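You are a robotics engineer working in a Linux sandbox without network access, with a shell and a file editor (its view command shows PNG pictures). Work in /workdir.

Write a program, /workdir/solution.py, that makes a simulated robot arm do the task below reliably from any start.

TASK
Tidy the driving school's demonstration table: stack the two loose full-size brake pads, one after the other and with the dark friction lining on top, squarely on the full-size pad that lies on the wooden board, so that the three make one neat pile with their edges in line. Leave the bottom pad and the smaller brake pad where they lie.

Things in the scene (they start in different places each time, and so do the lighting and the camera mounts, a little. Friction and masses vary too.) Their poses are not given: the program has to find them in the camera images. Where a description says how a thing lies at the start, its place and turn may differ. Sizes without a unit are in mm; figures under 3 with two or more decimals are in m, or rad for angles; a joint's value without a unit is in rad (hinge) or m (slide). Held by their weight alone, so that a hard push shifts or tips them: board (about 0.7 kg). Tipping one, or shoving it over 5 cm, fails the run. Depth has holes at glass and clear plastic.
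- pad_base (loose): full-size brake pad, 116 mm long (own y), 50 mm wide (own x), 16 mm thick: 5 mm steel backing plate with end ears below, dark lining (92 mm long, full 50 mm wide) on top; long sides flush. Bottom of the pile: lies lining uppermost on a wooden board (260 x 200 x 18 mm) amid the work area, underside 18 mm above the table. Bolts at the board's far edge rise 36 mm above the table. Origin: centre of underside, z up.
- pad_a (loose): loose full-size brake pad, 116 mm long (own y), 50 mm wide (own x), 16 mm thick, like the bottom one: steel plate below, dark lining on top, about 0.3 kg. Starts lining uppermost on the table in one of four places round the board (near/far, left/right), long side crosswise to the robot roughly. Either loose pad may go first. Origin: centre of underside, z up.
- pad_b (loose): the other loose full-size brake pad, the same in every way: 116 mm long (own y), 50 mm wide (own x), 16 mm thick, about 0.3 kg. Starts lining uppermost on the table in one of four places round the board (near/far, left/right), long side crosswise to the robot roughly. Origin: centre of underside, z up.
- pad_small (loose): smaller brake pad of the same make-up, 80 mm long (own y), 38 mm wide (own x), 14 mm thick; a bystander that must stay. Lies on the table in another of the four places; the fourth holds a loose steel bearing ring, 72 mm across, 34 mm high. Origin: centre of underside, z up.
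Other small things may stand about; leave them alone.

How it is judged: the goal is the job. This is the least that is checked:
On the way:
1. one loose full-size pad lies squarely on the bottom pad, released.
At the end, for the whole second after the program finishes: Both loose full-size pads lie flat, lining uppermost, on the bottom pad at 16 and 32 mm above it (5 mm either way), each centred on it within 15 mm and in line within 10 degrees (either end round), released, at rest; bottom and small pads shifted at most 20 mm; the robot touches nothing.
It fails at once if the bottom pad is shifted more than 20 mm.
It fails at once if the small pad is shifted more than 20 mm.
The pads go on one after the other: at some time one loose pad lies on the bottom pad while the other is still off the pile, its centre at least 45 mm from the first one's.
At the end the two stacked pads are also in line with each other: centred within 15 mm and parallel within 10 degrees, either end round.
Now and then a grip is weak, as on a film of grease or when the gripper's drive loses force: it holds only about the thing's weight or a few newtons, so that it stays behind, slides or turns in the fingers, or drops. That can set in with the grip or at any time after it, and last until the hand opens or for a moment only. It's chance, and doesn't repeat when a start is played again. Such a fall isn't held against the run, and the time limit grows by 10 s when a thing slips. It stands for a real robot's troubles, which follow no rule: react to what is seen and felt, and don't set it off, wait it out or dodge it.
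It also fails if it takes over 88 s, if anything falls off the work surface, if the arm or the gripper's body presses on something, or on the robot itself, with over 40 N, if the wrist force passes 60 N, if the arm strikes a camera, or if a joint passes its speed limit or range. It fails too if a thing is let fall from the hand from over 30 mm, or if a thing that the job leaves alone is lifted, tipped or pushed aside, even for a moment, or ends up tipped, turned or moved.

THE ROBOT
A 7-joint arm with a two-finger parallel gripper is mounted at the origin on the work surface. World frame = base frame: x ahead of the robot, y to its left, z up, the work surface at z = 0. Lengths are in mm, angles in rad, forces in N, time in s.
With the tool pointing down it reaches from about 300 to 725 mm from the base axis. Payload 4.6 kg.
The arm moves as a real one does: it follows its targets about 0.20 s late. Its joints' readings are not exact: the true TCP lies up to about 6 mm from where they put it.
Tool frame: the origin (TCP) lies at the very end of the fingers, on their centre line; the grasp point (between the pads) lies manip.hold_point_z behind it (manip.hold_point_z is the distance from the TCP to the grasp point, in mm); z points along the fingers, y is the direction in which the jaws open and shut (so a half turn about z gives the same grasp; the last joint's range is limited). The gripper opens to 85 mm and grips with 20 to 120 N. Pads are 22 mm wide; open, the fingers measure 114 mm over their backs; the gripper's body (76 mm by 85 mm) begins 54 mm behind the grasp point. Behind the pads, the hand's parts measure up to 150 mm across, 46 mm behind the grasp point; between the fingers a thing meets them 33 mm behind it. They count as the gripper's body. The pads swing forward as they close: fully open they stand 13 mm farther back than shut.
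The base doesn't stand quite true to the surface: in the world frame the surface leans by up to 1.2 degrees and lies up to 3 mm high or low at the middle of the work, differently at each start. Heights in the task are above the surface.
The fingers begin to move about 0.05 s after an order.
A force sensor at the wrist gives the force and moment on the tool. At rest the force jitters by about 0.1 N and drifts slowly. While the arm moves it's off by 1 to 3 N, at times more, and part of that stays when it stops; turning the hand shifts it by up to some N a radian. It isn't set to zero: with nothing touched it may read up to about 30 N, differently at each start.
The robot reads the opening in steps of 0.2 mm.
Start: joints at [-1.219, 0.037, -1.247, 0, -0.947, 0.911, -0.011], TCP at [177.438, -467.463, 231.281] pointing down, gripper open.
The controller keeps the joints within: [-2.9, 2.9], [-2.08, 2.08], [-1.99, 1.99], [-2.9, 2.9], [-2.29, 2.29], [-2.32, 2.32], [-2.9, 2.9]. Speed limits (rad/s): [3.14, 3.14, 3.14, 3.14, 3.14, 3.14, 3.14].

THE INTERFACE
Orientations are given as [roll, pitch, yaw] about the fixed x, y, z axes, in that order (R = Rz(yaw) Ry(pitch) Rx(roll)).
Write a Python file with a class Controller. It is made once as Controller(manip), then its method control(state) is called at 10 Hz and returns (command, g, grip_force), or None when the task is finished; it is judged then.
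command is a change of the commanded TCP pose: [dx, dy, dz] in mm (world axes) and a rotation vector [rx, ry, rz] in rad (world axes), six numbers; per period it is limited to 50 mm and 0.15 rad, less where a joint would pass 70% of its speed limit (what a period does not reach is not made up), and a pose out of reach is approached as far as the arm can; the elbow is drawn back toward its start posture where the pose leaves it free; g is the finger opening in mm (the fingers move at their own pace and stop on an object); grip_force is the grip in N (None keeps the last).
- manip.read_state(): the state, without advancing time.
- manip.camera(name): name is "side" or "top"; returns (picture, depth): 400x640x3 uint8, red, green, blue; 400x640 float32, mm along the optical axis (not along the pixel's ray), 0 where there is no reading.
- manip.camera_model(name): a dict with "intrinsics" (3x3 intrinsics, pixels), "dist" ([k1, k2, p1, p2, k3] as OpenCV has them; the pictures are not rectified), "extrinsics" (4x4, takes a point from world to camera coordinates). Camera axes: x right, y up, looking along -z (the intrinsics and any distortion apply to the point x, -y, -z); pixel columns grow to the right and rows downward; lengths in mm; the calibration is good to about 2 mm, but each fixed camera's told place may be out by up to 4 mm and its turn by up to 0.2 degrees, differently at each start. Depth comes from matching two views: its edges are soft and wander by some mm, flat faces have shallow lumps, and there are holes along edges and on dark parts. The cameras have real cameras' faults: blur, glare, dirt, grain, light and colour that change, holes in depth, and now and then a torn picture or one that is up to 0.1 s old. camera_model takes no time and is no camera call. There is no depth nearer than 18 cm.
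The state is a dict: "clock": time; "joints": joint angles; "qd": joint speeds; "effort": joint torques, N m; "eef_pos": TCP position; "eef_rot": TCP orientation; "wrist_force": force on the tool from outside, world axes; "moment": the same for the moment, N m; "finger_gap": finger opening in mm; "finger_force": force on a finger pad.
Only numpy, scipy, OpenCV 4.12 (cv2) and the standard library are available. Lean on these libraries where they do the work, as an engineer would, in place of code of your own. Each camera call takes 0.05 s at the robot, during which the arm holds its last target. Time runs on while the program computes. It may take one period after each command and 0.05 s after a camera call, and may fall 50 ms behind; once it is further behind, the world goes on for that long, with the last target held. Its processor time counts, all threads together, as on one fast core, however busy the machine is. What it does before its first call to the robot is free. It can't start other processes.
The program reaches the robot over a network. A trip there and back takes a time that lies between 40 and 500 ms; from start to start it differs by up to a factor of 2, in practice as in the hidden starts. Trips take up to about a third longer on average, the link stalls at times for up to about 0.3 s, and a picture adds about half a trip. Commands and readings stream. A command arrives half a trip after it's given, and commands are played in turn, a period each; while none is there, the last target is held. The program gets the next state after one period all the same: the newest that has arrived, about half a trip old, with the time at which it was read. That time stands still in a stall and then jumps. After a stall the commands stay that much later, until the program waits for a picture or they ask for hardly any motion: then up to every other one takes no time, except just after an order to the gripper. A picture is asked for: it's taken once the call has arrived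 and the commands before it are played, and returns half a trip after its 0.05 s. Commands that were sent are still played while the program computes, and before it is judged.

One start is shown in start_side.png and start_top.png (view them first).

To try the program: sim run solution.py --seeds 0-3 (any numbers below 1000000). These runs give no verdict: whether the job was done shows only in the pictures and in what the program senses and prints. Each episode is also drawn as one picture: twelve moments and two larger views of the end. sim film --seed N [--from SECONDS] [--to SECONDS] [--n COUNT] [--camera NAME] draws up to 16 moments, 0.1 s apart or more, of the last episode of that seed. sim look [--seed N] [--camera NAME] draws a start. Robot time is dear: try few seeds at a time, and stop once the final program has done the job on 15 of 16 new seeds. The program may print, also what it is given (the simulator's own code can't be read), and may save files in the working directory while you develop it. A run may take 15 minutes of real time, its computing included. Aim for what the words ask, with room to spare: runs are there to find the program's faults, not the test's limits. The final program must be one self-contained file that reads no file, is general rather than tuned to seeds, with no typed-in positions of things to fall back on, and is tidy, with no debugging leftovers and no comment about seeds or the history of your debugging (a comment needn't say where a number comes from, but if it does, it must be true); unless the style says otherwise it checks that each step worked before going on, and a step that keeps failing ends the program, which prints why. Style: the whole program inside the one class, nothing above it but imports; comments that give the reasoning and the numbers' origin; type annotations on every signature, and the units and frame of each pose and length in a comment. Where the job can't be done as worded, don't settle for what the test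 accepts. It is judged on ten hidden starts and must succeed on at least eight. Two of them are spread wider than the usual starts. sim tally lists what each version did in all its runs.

View /workdir/start_side.png

View /workdir/start_top.png

```bash
cd /workdir; ls -la; sim --help; nproc; python3 -c "import sys,numpy,scipy,cv2;print(sys.version,numpy.__version__,scipy.__version__)"
```

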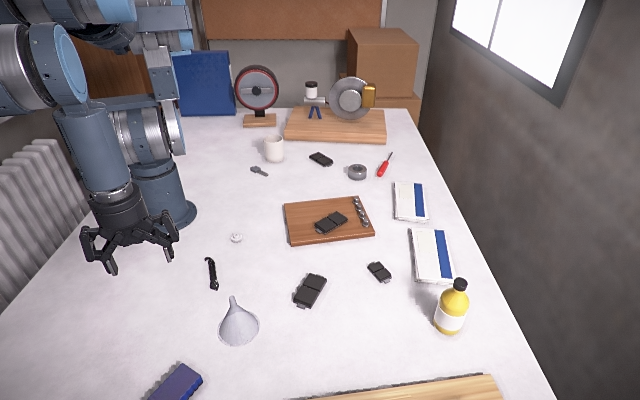

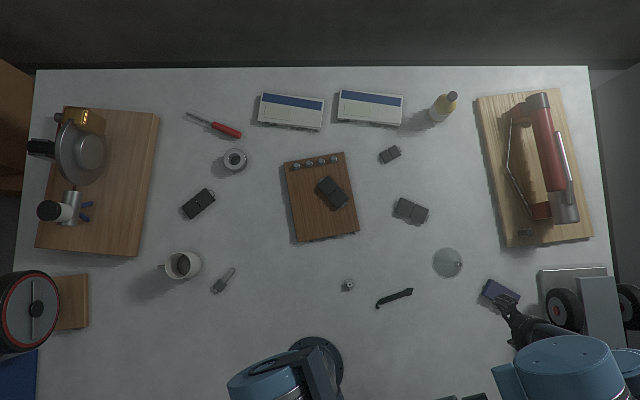

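```text
total 688
drwxr-xr-x  3 agent agent   4096 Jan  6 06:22 .
drwxr-xr-x 23 root  root    4096 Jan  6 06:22 ..
drwxr-xr-x  2 agent agent   4096 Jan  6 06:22 pics
-rw-r--r--  1 agent agent 328025 Jan  1  1970 start_side.png
-rw-r--r--  1 agent agent 359105 Jan  1  1970 start_top.png
usage: sim [-h] {run,look,film,tally} ...

positional arguments:
  {run,look,film,tally}

options:
  -h, --help            show this help message and exit
4
3.13.15 (main, Aug  5 2026, 12:25:43) [GCC 15.3.0] 2.3.5 1.16.1
```

```bash
cd /workdir; sim run --help; sim look --help; sim film --help; sim tally; ls pics; python3 -c "import matplotlib; print('mpl')"
```

```text
usage: sim run [-h] [--seeds SEEDS] [--film] program

positional arguments:
  program

options:
  -h, --help     show this help message and exit
  --seeds SEEDS
  --film
usage: sim look [-h] [--seed SEED] [--camera CAMERA]

options:
  -h, --help       show this help message and exit
  --seed SEED
  --camera CAMERA
usage: sim film [-h] [--seed SEED] [--from START] [--to STOP] [--n N]
                [--camera CAMERA]

options:
  -h, --help       show this help message and exit
  --seed SEED
  --from START
  --to STOP
  --n N
  --camera CAMERA
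no runs yet
Traceback (most recent call last):
  File "<string>", line 1, in <module>
    import matplotlib; print('mpl')
    ^^^^^^^^^^^^^^^^^
ModuleNotFoundError: No module named 'matplotlib'
```

```bash
cd /workdir; mkdir -p data; cat > probe.py <<'E'
import numpy as np, pickle, time, os
class Controller:
    def __init__(s, manip):
        s.m=manip
    def control(s, st):
        m=s.m
        print(st, m.hold_point_z, [a for a in dir(m) if not a.startswith('_')])
        d={'st':st}
        for c in ('top','side'):
            d[c+'_m']=m.camera_model(c); d[c]=[]
            for i in range(3):
                d[c].append(m.camera(c)); print(m.read_state()['clock'])
        n=len([f for f in os.listdir('/workdir/data') if f.startswith('p')])
        pickle.dump(d,open(f'/workdir/data/p{n}.pkl','wb'))
        print(d['top_m'],d['side_m'])
        return None
E
sim run probe.py --seeds 0-5; ls data pics
```

```text
seed 0: ran (2.83 s)
  peaks (forces smoothed over 0.04 s; joint_speed as a share of its limit): {'wrist_N': 0.03, 'joint_speed': 0.0}
  printed:
    {'clock': 0.0, 'joints': array([-1.21931093e+00,  3.71703769e-02, -1.24718725e+00,  6.33201104e-05,
           -9.47193752e-01,  9.10667874e-01, -1.12765801e-02]), 'qd': array([-3.47117504e-03, -1.39151981e-03, -3.30848502e-03,  2.27139594e-06,
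            1.54858001e-03,  5.01596576e-03,  5.05183799e-04]), 'effort': array([ -0.30165349, -49.45551852,  48.2042131 ,  -2.99957018,
             7.28199281,  -0.0547005 ,   0.06405849]), 'eef_pos': array([ 177.39663476, -467.2811573 ,  231.03324149]), 'eef_rot': array([-3.14152487e+00,  6.25871946e-04, -1.20805032e+00]), 'wrist_force': array([  7.85459641,  15.39814538, -25.81113266]), 'moment': array([ 0.50774243, -0.01716403,  0.1423332 ]), 'finger_force': 0.0, 'finger_gap': 85.412} 18.700000000000003 ['Unreachable', 'camera', 'camera_model', 'hold_point_z', 'read_state']
    0.175
    0.4417
    0.675
    0.9333
    1.1667
    1.4417
    {'intrinsics': array([[366.18,   0.  , 321.49],
           [  0.  , 366.23, 195.12],
           [  0.  ,   0.  ,   1.  ]]), 'dist': array([-0.03299,  0.0374 ,  0.00034, -0.00014, -0.01302]), 'extrinsics': array([[-5.89687463e-03, -9.99941333e-01, -9.08609649e-03,
            -2.94532069e+01],
           [ 9.88080538e-01, -7.22416364e-03,  1.53768206e-01,
            -5.23248901e+02],
           [-1.53824825e-01, -8.07104328e-03,  9.88065171e-01,
            -1.10762790e+03],
           [ 0.00000000e+00,  0.00000000e+00,  0.00000000e+00,
             1.00000000e+00]])} {'intrinsics': array([[359.5       ,   0.        , 327.53888889],
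           [  0.        , 359.11111111, 200.        ],
           [  0.        ,   0.        ,   1.        ]]), 'dist': array([-5.457e-02,  6.415e-02,  2.800e-04, -1.000e-05, -2.073e-02]), 'extrinsics': array([[ 9.99781479e-01, -1.94062456e-02,  7.77123230e-03,
            -5.26106865e+02],
           [ 5.13008707e-03,  5.88152189e-01,  8.08734001e-01,
            -2.27911015e+01],
           [-2.02651579e-02, -8.08517408e-01,  5.88123221e-01,
            -1.18062368e+03],
           [ 0.00000000e+00,  0.00000000e+00,  0.00000000e+00,
             1.00000000e+00]])}
seed 1: ran (3.07 s)
  peaks (forces smoothed over 0.04 s; joint_speed as a share of its limit): {'wrist_N': 0.02, 'joint_speed': 0.0}
  printed:
    {'clock': 0.0, 'joints': array([-1.21930339e+00,  3.71856882e-02, -1.24720837e+00,  4.48127312e-05,
           -9.47187459e-01,  9.10706733e-01, -1.13064819e-02]), 'qd': array([-0.0030925 , -0.00027463,  0.00406582,  0.00288131,  0.0014333 ,
            0.00267007,  0.00141526]), 'effort': array([ 8.41050166e-01, -4.97678548e+01,  4.82650821e+01, -2.19023977e+00,
            7.28148922e+00, -5.39508914e-03,  6.29870263e-02]), 'eef_pos': array([ 177.38529115, -467.26431767,  231.01607598]), 'eef_rot': array([-3.14154183e+00,  6.95068598e-04, -1.20801811e+00]), 'wrist_force': array([  2.37636641, -14.46445676,  -6.6499475 ]), 'moment': array([ 0.04187692, -0.01211034,  0.02484321]), 'finger_force': 0.0, 'finger_gap': 85.412} 18.700000000000003 ['Unreachable', 'camera', 'camera_model', 'hold_point_z', 'read_state']
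    0.2167
    0.4833
    0.7583
    1.05
    1.3833
    1.6583
    {'intrinsics': array([[366.18,   0.  , 321.49],
           [  0.  , 366.23, 195.12],
           [  0.  ,   0.  ,   1.  ]]), 'dist': array([-0.03299,  0.0374 ,  0.00034, -0.00014, -0.01302]), 'extrinsics': array([[-2.00318218e-02, -9.99798588e-01, -1.22898801e-03,
            -9.46277272e+00],
           [ 9.89042238e-01, -1.99961123e-02,  1.46272374e-01,
            -5.22503072e+02],
           [-1.46267488e-01,  1.71458109e-03,  9.89243591e-01,
            -1.13320905e+03],
           [ 0.00000000e+00,  0.00000000e+00,  0.00000000e+00,
             1.00000000e+00]])} {'intrinsics': array([[359.5       ,   0.        , 327.53888889],
           [  0.        , 359.11111111, 200.        ],
           [  0.        ,   0.        ,   1.        ]]), 'dist': array([-5.457e-02,  6.415e-02,  2.800e-04, -1.000e-05, -2.073e-02]), 'extrinsics': array([[ 9.98457348e-01, -3.98237978e-02, -3.86909516e-02,
            -5.21237328e+02],
           [ 5.49274954e-02,  6.06557395e-01,  7.93140023e-01,
            -5.20099481e+01],
           [-8.11756504e-03, -7.94041681e-01,  6.07809110e-01,
            -1.18226070e+03],
           [ 0.00000000e+00,  0.00000000e+00,  0.00000000e+00,
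             1.00000000e+00]])}
seed 2: ran (3.11 s)
  peaks (forces smoothed over 0.04 s; joint_speed as a share of its limit): {'wrist_N': 0.05, 'joint_speed': 0.0}
  printed:
    {'clock': 0.0, 'joints': array([-1.21927341e+00,  3.71428012e-02, -1.24702678e+00,  6.28583826e-05,
           -9.47206095e-01,  9.10720170e-01, -1.12961639e-02]), 'qd': array([ 0.00214816,  0.00027567,  0.00281027, -0.00262009,  0.00236039,
            0.00156961,  0.00031418]), 'effort': array([-5.43799043e-01, -5.45374343e+01,  5.24985362e+01, -3.04675931e+00,
            7.31640098e+00, -5.35874857e-02, -1.11116066e-02]), 'eef_pos': array([ 177.42488804, -467.30435598,  231.12423135]), 'eef_rot': array([-3.14152670e+00,  5.02480282e-04, -1.20799334e+00]), 'wrist_force': array([ -0.58457136,  -5.68866315, -22.09318729]), 'moment': array([ 0.13292183, -0.32783625,  0.07958567]), 'finger_force': 0.0, 'finger_gap': 85.412} 18.700000000000003 ['Unreachable', 'camera', 'camera_model', 'hold_point_z', 'read_state']
    0.2667
    0.55
    0.825
    1.15
    1.425
    1.7333
    {'intrinsics': array([[366.18,   0.  , 321.49],
           [  0.  , 366.23, 195.12],
           [  0.  ,   0.  ,   1.  ]]), 'dist': array([-0.03299,  0.0374 ,  0.00034, -0.00014, -0.01302]), 'extrinsics': array([[ 1.47070935e-02, -9.99794379e-01,  1.39607126e-02,
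            -3.96296576e+01],
           [ 9.86879686e-01,  1.67594617e-02,  1.60585195e-01,
            -5.23937908e+02],
           [-1.60786149e-01,  1.14158022e-02,  9.86923246e-01,
            -1.12673239e+03],
           [ 0.00000000e+00,  0.00000000e+00,  0.00000000e+00,
             1.00000000e+00]])} {'intrinsics': array([[359.5       ,   0.        , 327.53888889],
           [  0.        , 359.11111111, 200.        ],
           [  0.        ,   0.        ,   1.        ]]), 'dist': array([-5.457e-02,  6.415e-02,  2.800e-04, -1.000e-05, -2.073e-02]), 'extrinsics': array([[ 9.99381301e-01, -3.24618329e-02,  1.35367829e-02,
            -5.34726569e+02],
           [ 9.36997228e-03,  6.16707891e-01,  7.87136316e-01,
            -1.48845026e+01],
           [-3.39001284e-02, -7.86522477e-01,  6.16630501e-01,
            -1.18033429e+03],
           [ 0.00000000e+00,  0.00000000e+00,  0.00000000e+00,
             1.00000000e+00]])}
seed 3: ran (2.58 s)
  peaks (forces smoothed over 0.04 s; joint_speed as a share of its limit): {'wrist_N': 0.04, 'joint_speed': 0.0}
  printed:
    {'clock': 0.0, 'joints': array([-1.21928407e+00,  3.71299735e-02, -1.24703976e+00,  6.34575692e-05,
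           -9.47165878e-01,  9.10697875e-01, -1.12915265e-02]), 'qd': array([ 6.16110838e-05,  1.08994373e-03,  6.29453573e-04, -1.87253347e-03,
            1.88840157e-04, -1.56080606e-03,  1.11315166e-04]), 'effort': array([-1.00518129e+00, -5.53552095e+01,  5.25883513e+01, -3.25284397e+00,
            5.36321890e+00,  3.34453415e-02,  7.74058551e-02]), 'eef_pos': array([ 177.42802521, -467.32757746,  231.12869778]), 'eef_rot': array([-3.14152683e+00,  4.40118253e-04, -1.20800847e+00]), 'wrist_force': array([ 7.2026303 , -0.15682069,  0.42289647]), 'moment': array([-0.00783701, -0.09545737,  0.05421917]), 'finger_force': 0.0, 'finger_gap': 85.412} 18.700000000000003 ['Unreachable', 'camera', 'camera_model', 'hold_point_z', 'read_state']
    0.1667
    0.3583
    0.6
    0.8
    1.025
    1.225
    {'intrinsics': array([[366.18,   0.  , 321.49],
           [  0.  , 366.23, 195.12],
           [  0.  ,   0.  ,   1.  ]]), 'dist': array([-0.03299,  0.0374 ,  0.00034, -0.00014, -0.01302]), 'extrinsics': array([[ 2.33834426e-02, -9.99634424e-01, -1.35732079e-02,
            -1.66906063e+01],
           [ 9.88749705e-01,  2.11181552e-02,  1.48081210e-01,
            -5.02669353e+02],
           [-1.47740434e-01, -1.68831538e-02,  9.88882057e-01,
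            -1.13164570e+03],
           [ 0.00000000e+00,  0.00000000e+00,  0.00000000e+00,
             1.00000000e+00]])} {'intrinsics': array([[359.5       ,   0.        , 327.53888889],
           [  0.        , 359.11111111, 200.        ],
           [  0.        ,   0.        ,   1.        ]]), 'dist': array([-5.457e-02,  6.415e-02,  2.800e-04, -1.000e-05, -2.073e-02]), 'extrinsics': array([[ 9.99261992e-01, -2.69024996e-02,  2.74176212e-02,
            -5.11417355e+02],
           [-5.88985753e-03,  5.98027820e-01,  8.01453701e-01,
            -1.75087336e+01],
           [-3.79576082e-02, -8.01023708e-01,  5.97428020e-01,
            -1.15132832e+03],
           [ 0.00000000e+00,  0.00000000e+00,  0.00000000e+00,
             1.00000000e+00]])}
seed 4: ran (2.88 s)
  peaks (forces smoothed over 0.04 s; joint_speed as a share of its limit): {'wrist_N': 0.03, 'joint_speed': 0.0}
  printed:
    {'clock': 0.0, 'joints': array([-1.21929869e+00,  3.71353825e-02, -1.24720326e+00,  6.97037828e-05,
           -9.47183811e-01,  9.10697321e-01, -1.13243396e-02]), 'qd': array([-1.15010768e-03, -2.43267687e-03, -2.56800945e-03,  1.00493337e-03,
            1.41330338e-03, -1.56487775e-03,  6.86384717e-05]), 'effort': array([ 6.77999005e-01, -5.53078750e+01,  4.81974414e+01, -2.83065417e+00,
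            5.34663154e+00,  7.58572350e-02, -2.79313666e-02]), 'eef_pos': array([ 177.40186249, -467.26901605,  231.04394674]), 'eef_rot': array([-3.14151871e+00,  6.26324527e-04, -1.20798851e+00]), 'wrist_force': array([-17.78072199,  -1.37083182,  -5.4452584 ]), 'moment': array([-0.06631309,  0.48414321,  0.13328588]), 'finger_force': 0.0, 'finger_gap': 85.412} 18.700000000000003 ['Unreachable', 'camera', 'camera_model', 'hold_point_z', 'read_state']
    0.2
    0.475
    0.7083
    0.9667
    1.2083
    1.5167
    {'intrinsics': array([[366.18,   0.  , 321.49],
           [  0.  , 366.23, 195.12],
           [  0.  ,   0.  ,   1.  ]]), 'dist': array([-0.03299,  0.0374 ,  0.00034, -0.00014, -0.01302]), 'extrinsics': array([[ 1.30528971e-02, -9.99864186e-01, -1.00613517e-02,
            -2.02446195e+01],
           [ 9.88141022e-01,  1.13589674e-02,  1.53128362e-01,
            -5.25747363e+02],
           [-1.52993279e-01, -1.19408031e-02,  9.88155086e-01,
            -1.13720153e+03],
           [ 0.00000000e+00,  0.00000000e+00,  0.00000000e+00,
             1.00000000e+00]])} {'intrinsics': array([[359.5       ,   0.        , 327.53888889],
           [  0.        , 359.11111111, 200.        ],
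           [  0.        ,   0.        ,   1.        ]]), 'dist': array([-5.457e-02,  6.415e-02,  2.800e-04, -1.000e-05, -2.073e-02]), 'extrinsics': array([[ 9.99680204e-01,  2.31128081e-02, -1.02610103e-02,
            -4.96099864e+02],
           [-5.90741526e-03,  6.07977698e-01,  7.93932126e-01,
            -2.06352231e+01],
           [ 2.45884663e-02, -7.93617614e-01,  6.07919806e-01,
            -1.23054190e+03],
           [ 0.00000000e+00,  0.00000000e+00,  0.00000000e+00,
             1.00000000e+00]])}
seed 5: ran (2.88 s)
  peaks (forces smoothed over 0.04 s; joint_speed as a share of its limit): {'wrist_N': 0.04, 'joint_speed': 0.0}
  printed:
    {'clock': 0.0, 'joints': array([-1.21928762e+00,  3.71373327e-02, -1.24720694e+00,  3.78886474e-05,
           -9.47185974e-01,  9.10681013e-01, -1.13287872e-02]), 'qd': array([-0.00185917, -0.00422523,  0.00115952,  0.00019663,  0.00045547,
           -0.00547829, -0.00221809]), 'effort': array([ -0.39634869, -54.32983763,  48.17356072,  -2.54836456,
             5.4523924 ,  -0.08800896,   0.09234519]), 'eef_pos': array([ 177.39435029, -467.27550552,  231.04114563]), 'eef_rot': array([-3.14154932e+00,  6.18161396e-04, -1.20798201e+00]), 'wrist_force': array([  3.6490652 , -18.15694865,  -3.50487296]), 'moment': array([-1.23412283, -0.14110334, -0.53883832]), 'finger_force': 0.0, 'finger_gap': 85.412} 18.700000000000003 ['Unreachable', 'camera', 'camera_model', 'hold_point_z', 'read_state']
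    0.1167
    0.5333
    0.7667
    1.0167
    1.2417
    1.5083
    {'intrinsics': array([[366.18,   0.  , 321.49],
           [  0.  , 366.23, 195.12],
           [  0.  ,   0.  ,   1.  ]]), 'dist': array([-0.03299,  0.0374 ,  0.00034, -0.00014, -0.01302]), 'extrinsics': array([[-1.47458224e-02, -9.99891208e-01, -3.65472961e-04,
            -2.17020074e+01],
           [ 9.88723141e-01, -1.46355975e-02,  1.49038083e-01,
            -5.13586053e+02],
           [-1.49027217e-01,  1.83633752e-03,  9.88831389e-01,
            -1.12127629e+03],
           [ 0.00000000e+00,  0.00000000e+00,  0.00000000e+00,
             1.00000000e+00]])} {'intrinsics': array([[359.5       ,   0.        , 327.53888889],
           [  0.        , 359.11111111, 200.        ],
           [  0.        ,   0.        ,   1.        ]]), 'dist': array([-5.457e-02,  6.415e-02,  2.800e-04, -1.000e-05, -2.073e-02]), 'extrinsics': array([[ 9.98699408e-01, -4.60643509e-02, -2.18533131e-02,
            -5.12847631e+02],
           [ 4.46079935e-02,  5.81882019e-01,  8.12048917e-01,
            -6.19403598e+01],
           [-2.46904563e-02, -8.11967605e-01,  5.83180066e-01,
            -1.17854604e+03],
           [ 0.00000000e+00,  0.00000000e+00,  0.00000000e+00,
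             1.00000000e+00]])}
6 run
data:
p0.pkl
p1.pkl
p2.pkl
p3.pkl
p4.pkl
p5.pkl

pics:
```

```bash
cd /workdir; cat > vz.py <<'E'
import numpy as np, cv2, pickle
def rays(m):
    u,v=np.meshgrid(np.arange(640.),np.arange(400.))
    p=cv2.undistortPoints(np.stack([u,v],-1).reshape(-1,1,2),m['intrinsics'],m['dist']).reshape(400,640,2)
    d=np.stack([p[...,0],-p[...,1],-np.ones((400,640))],-1)
    T=np.linalg.inv(m['extrinsics'])
    return T[:3,3], d@T[:3,:3].T
def proj(m,P):
    c=P@m['extrinsics'][:3,:3].T+m['extrinsics'][:3,3]
    c=c*[1,-1,-1]
    return cv2.projectPoints(c.reshape(-1,1,3),np.zeros(3),np.zeros(3),m['intrinsics'],m['dist'])[0].reshape(P.shape[:-1]+(2,))
if __name__=='__main__':
  rows=[]
  for n in range(6):
    d=pickle.load(open(f'data/p{n}.pkl','rb'))
    row=[]
    for c in ('top','side'):
        m=d[c+'_m']; o,r=rays(m)
        im,dp=d[c][0]
        P=o+r*dp[...,None]
        ok=(dp>0)&(P[...,0]>280)&(P[...,0]<750)&(abs(P[...,1])<400)&(abs(P[...,2])<20)
        Q=P[ok]; w=np.ones(len(Q),bool)
        for t in (10,5,3,3,3):
            A=np.c_[Q[:,:2]-[520,0],np.ones(len(Q))]
            pl=np.linalg.lstsq(A[w],Q[w,2],rcond=None)[0]; e=Q[:,2]-A@pl; w=abs(e)<t
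        print(n,c,o.round(),pl.round(4),e[w].std())
        h=P[...,2]-(P[...,:2]-[520,0])@pl[:2]-pl[2]
        hv=cv2.applyColorMap(np.clip((h+10)*5,0,255).astype(np.uint8),cv2.COLORMAP_TURBO); hv[dp==0]=0
        sl=(slice(120,280),slice(160,470)) if c=='top' else (slice(130,330),slice(230,440))
        f=3 if c=='top' else 2.4
        row.append(np.vstack([cv2.resize(x[sl],None,fx=f,fy=f,interpolation=cv2.INTER_CUBIC if k==0 else 0) for k,x in enumerate((im[...,::-1],hv))]))
    cv2.imwrite(f'data/v{n}.png',np.hstack(row))
E
python3 vz.py
```

View /workdir/data/v0.png

View /workdir/data/v1.png

View /workdir/data/v4.png

```text
0 top [ 330.  -25. 1193.] [ 2.0300e-02  3.9000e-03 -4.1157e+00] 1.6447447063516476
0 side [ 467. -926.  716.] [ 1.8000e-02  3.4000e-03 -8.5953e+00] 1.580786913023346
1 top [ 346.  -42. 1175.] [ 0.      0.0135 -0.2852] 1.6525471712496547
1 side [ 502. -951.  717.] [-0.0039  0.014   1.5963] 1.582754747370802
2 top [ 336.  -18. 1197.] [4.6000e-03 1.3100e-02 7.5805e+00] 1.6517646147672604
2 side [ 495. -937.  747.] [ 0.008   0.0154 -1.4613] 1.5957297007742846
3 top [ 351.  -18. 1197.] [-0.0161  0.0045  3.6737] 1.6448020584144614
3 side [ 514. -928.  740.] [-1.6400e-02  7.0000e-04 -4.5684e+00] 1.5889638963595936
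4 top [ 346.  -28. 1204.] [-0.0151 -0.0039 -2.0677] 1.6627135605402772
4 side [ 526. -953.  759.] [-1.5000e-02  1.2000e-03  5.1688e+00] 1.5900723498381177
5 top [ 340.  -27. 1185.] [-1.3000e-03  1.7100e-02  2.5646e+00] 1.6576392030045841
5 side [ 486. -945.  726.] [7.0000e-04 1.8900e-02 2.1768e+00] 1.5967984718320172
```

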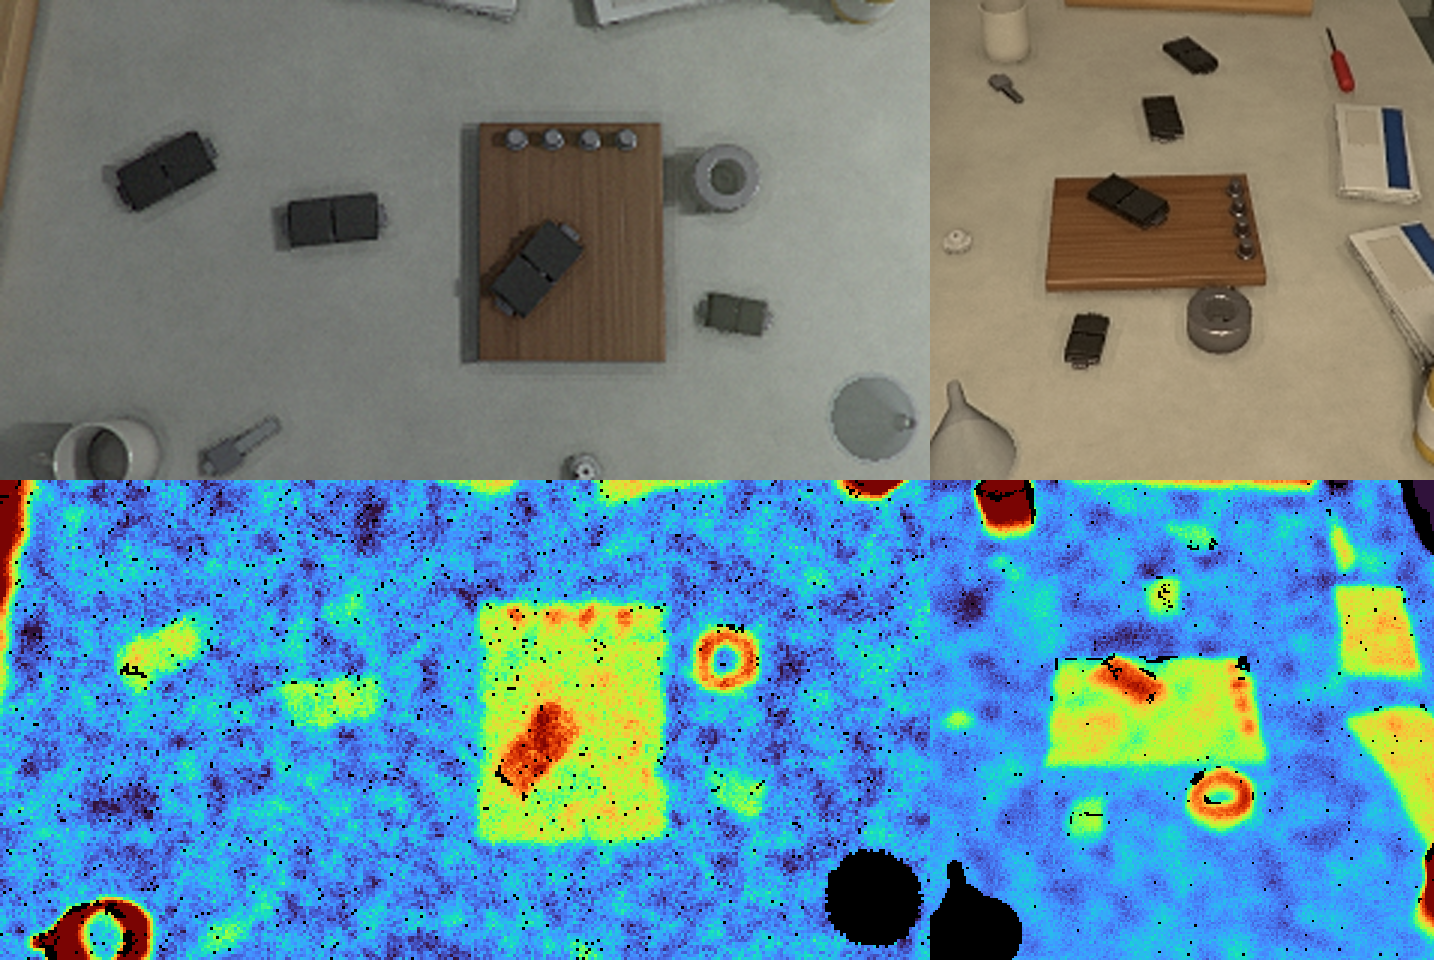

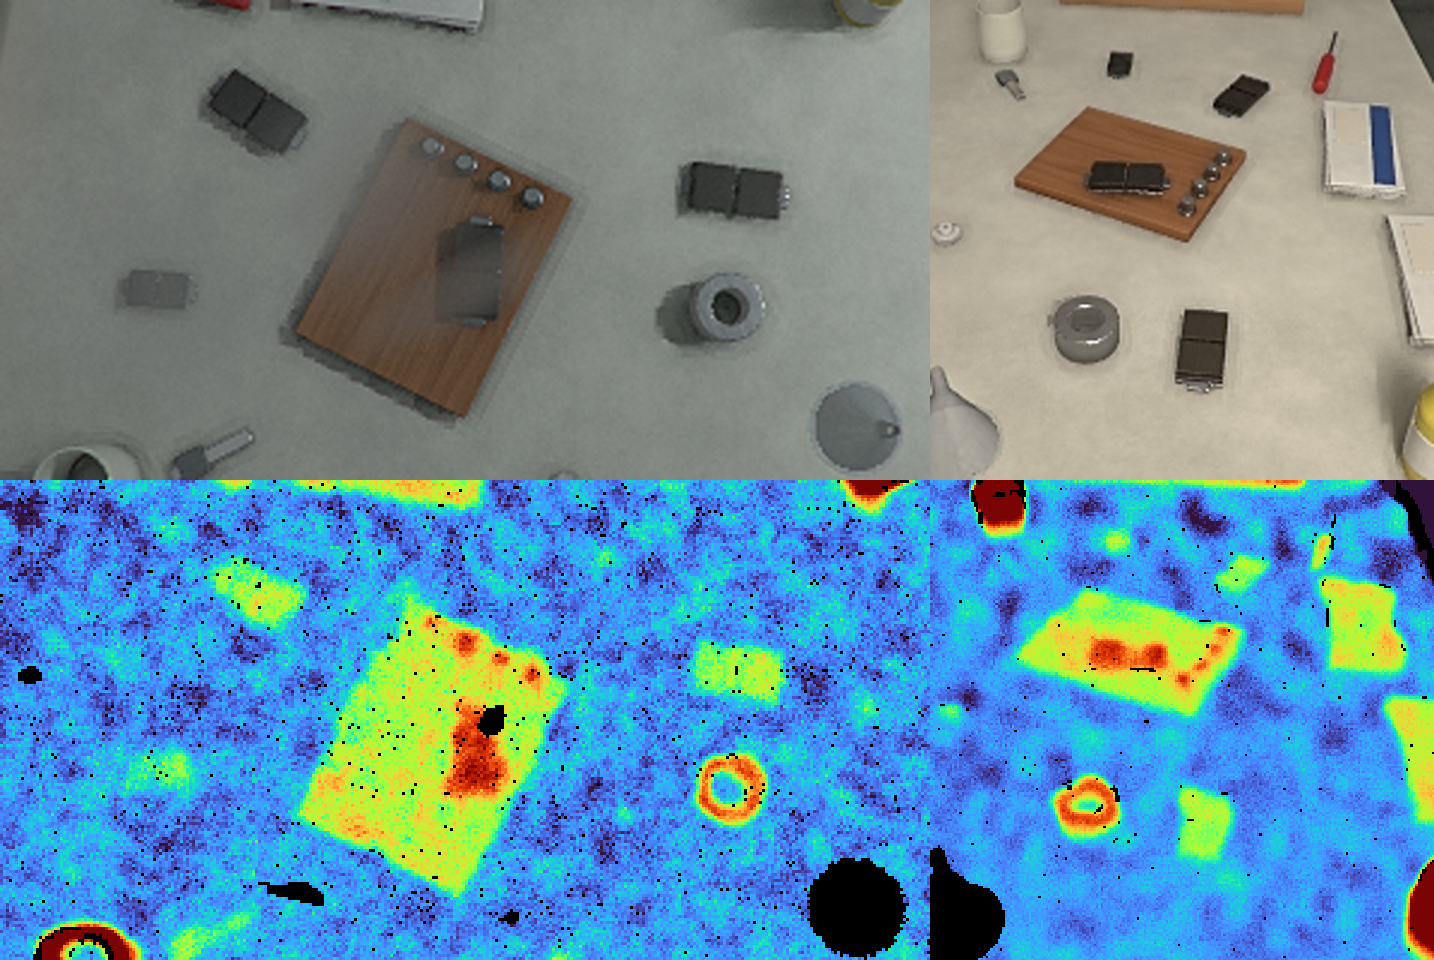

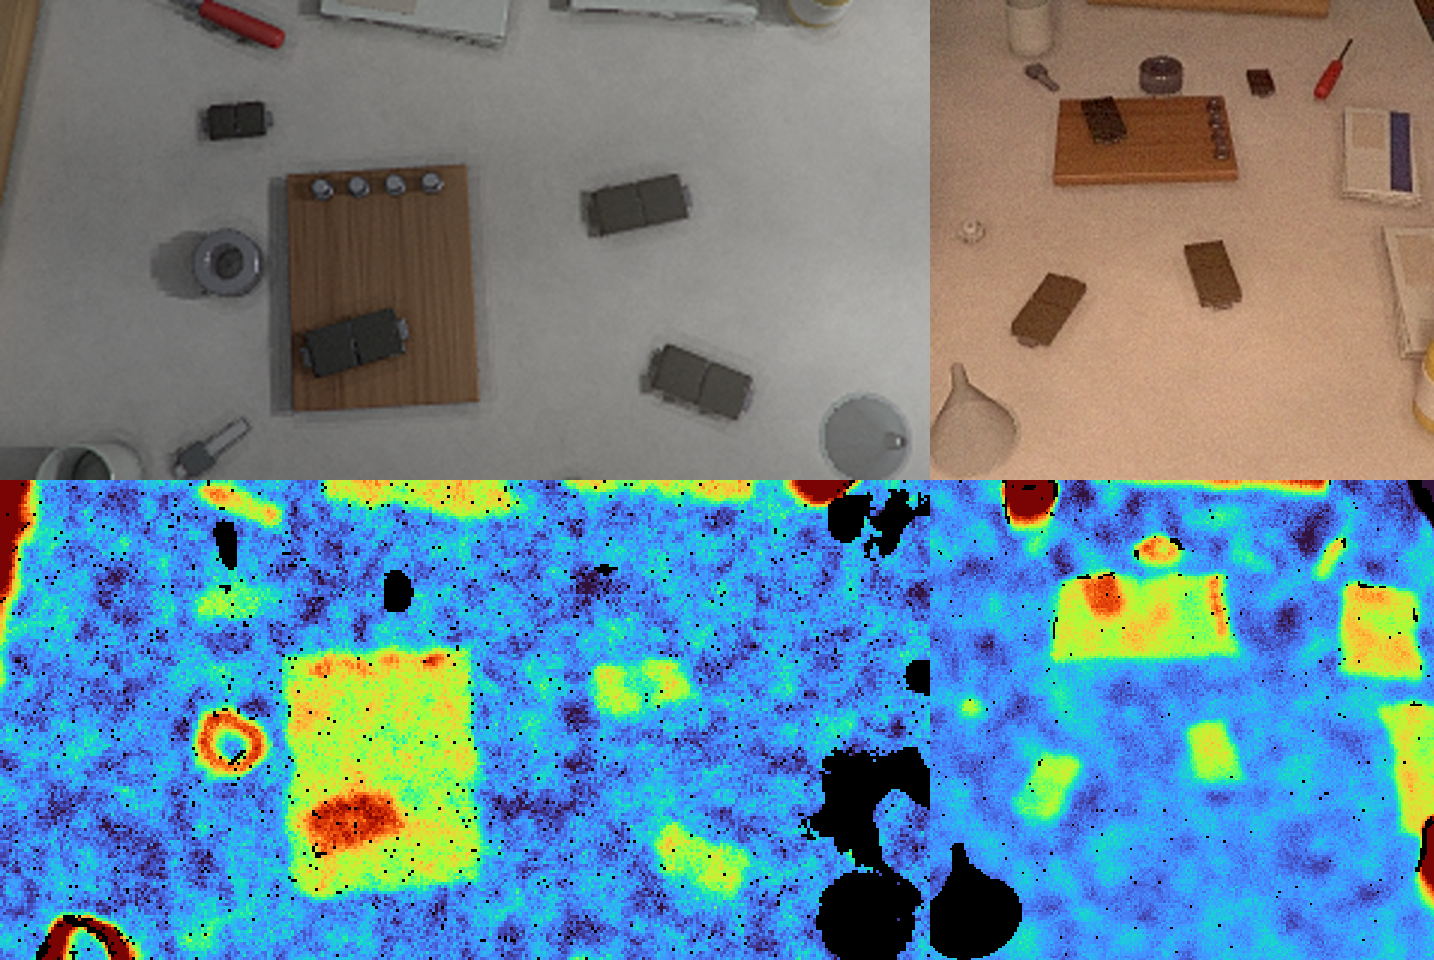

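```bash
cd /workdir; cat > v2.py <<'E'
from vz import *
rows=[]
for n in range(6):
    d=pickle.load(open(f'data/p{n}.pkl','rb'))
    im=np.median([x[0] for x in d['top']],0).astype(np.uint8)
    rows.append(cv2.resize(im[90:310,140:500,::-1],None,fx=2.2,fy=2.2,interpolation=cv2.INTER_CUBIC))
    a=[x[1] for x in d['top']]; ok=(a[0]>0)&(a[1]>0); ok[:120]=0; ok[280:]=0
    print(np.median(abs(a[0]-a[1])[ok]), np.median(abs(cv2.blur(a[0]-a[1],(5,5)))[ok]),[x[0].mean().round(1) for x in d['top']],np.std(d['top'][0][0].astype(float)-d['top'][1][0]))
cv2.imwrite('data/a.png',np.vstack([np.hstack(rows[i:i+2]) for i in (0,2,4)]))
E
python3 v2.py
```

View /workdir/data/a.png

```text
3.25 13.035552 [np.float64(97.7), np.float64(97.7), np.float64(97.7)] 2.6711396644836327
3.1448975 7.0769434 [np.float64(97.4), np.float64(97.4), np.float64(97.4)] 1.9903038069886463
3.2722168 44.939205 [np.float64(91.1), np.float64(91.3), np.float64(90.9)] 7.2348703064323265
3.3166504 43.271748 [np.float64(117.2), np.float64(117.2), np.float64(117.2)] 2.021904949133369
3.3536377 41.376472 [np.float64(93.5), np.float64(93.2), np.float64(93.1)] 3.8745781954768073
3.3695679 43.252716 [np.float64(123.1), np.float64(123.1), np.float64(123.1)] 1.9833465456700416
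```

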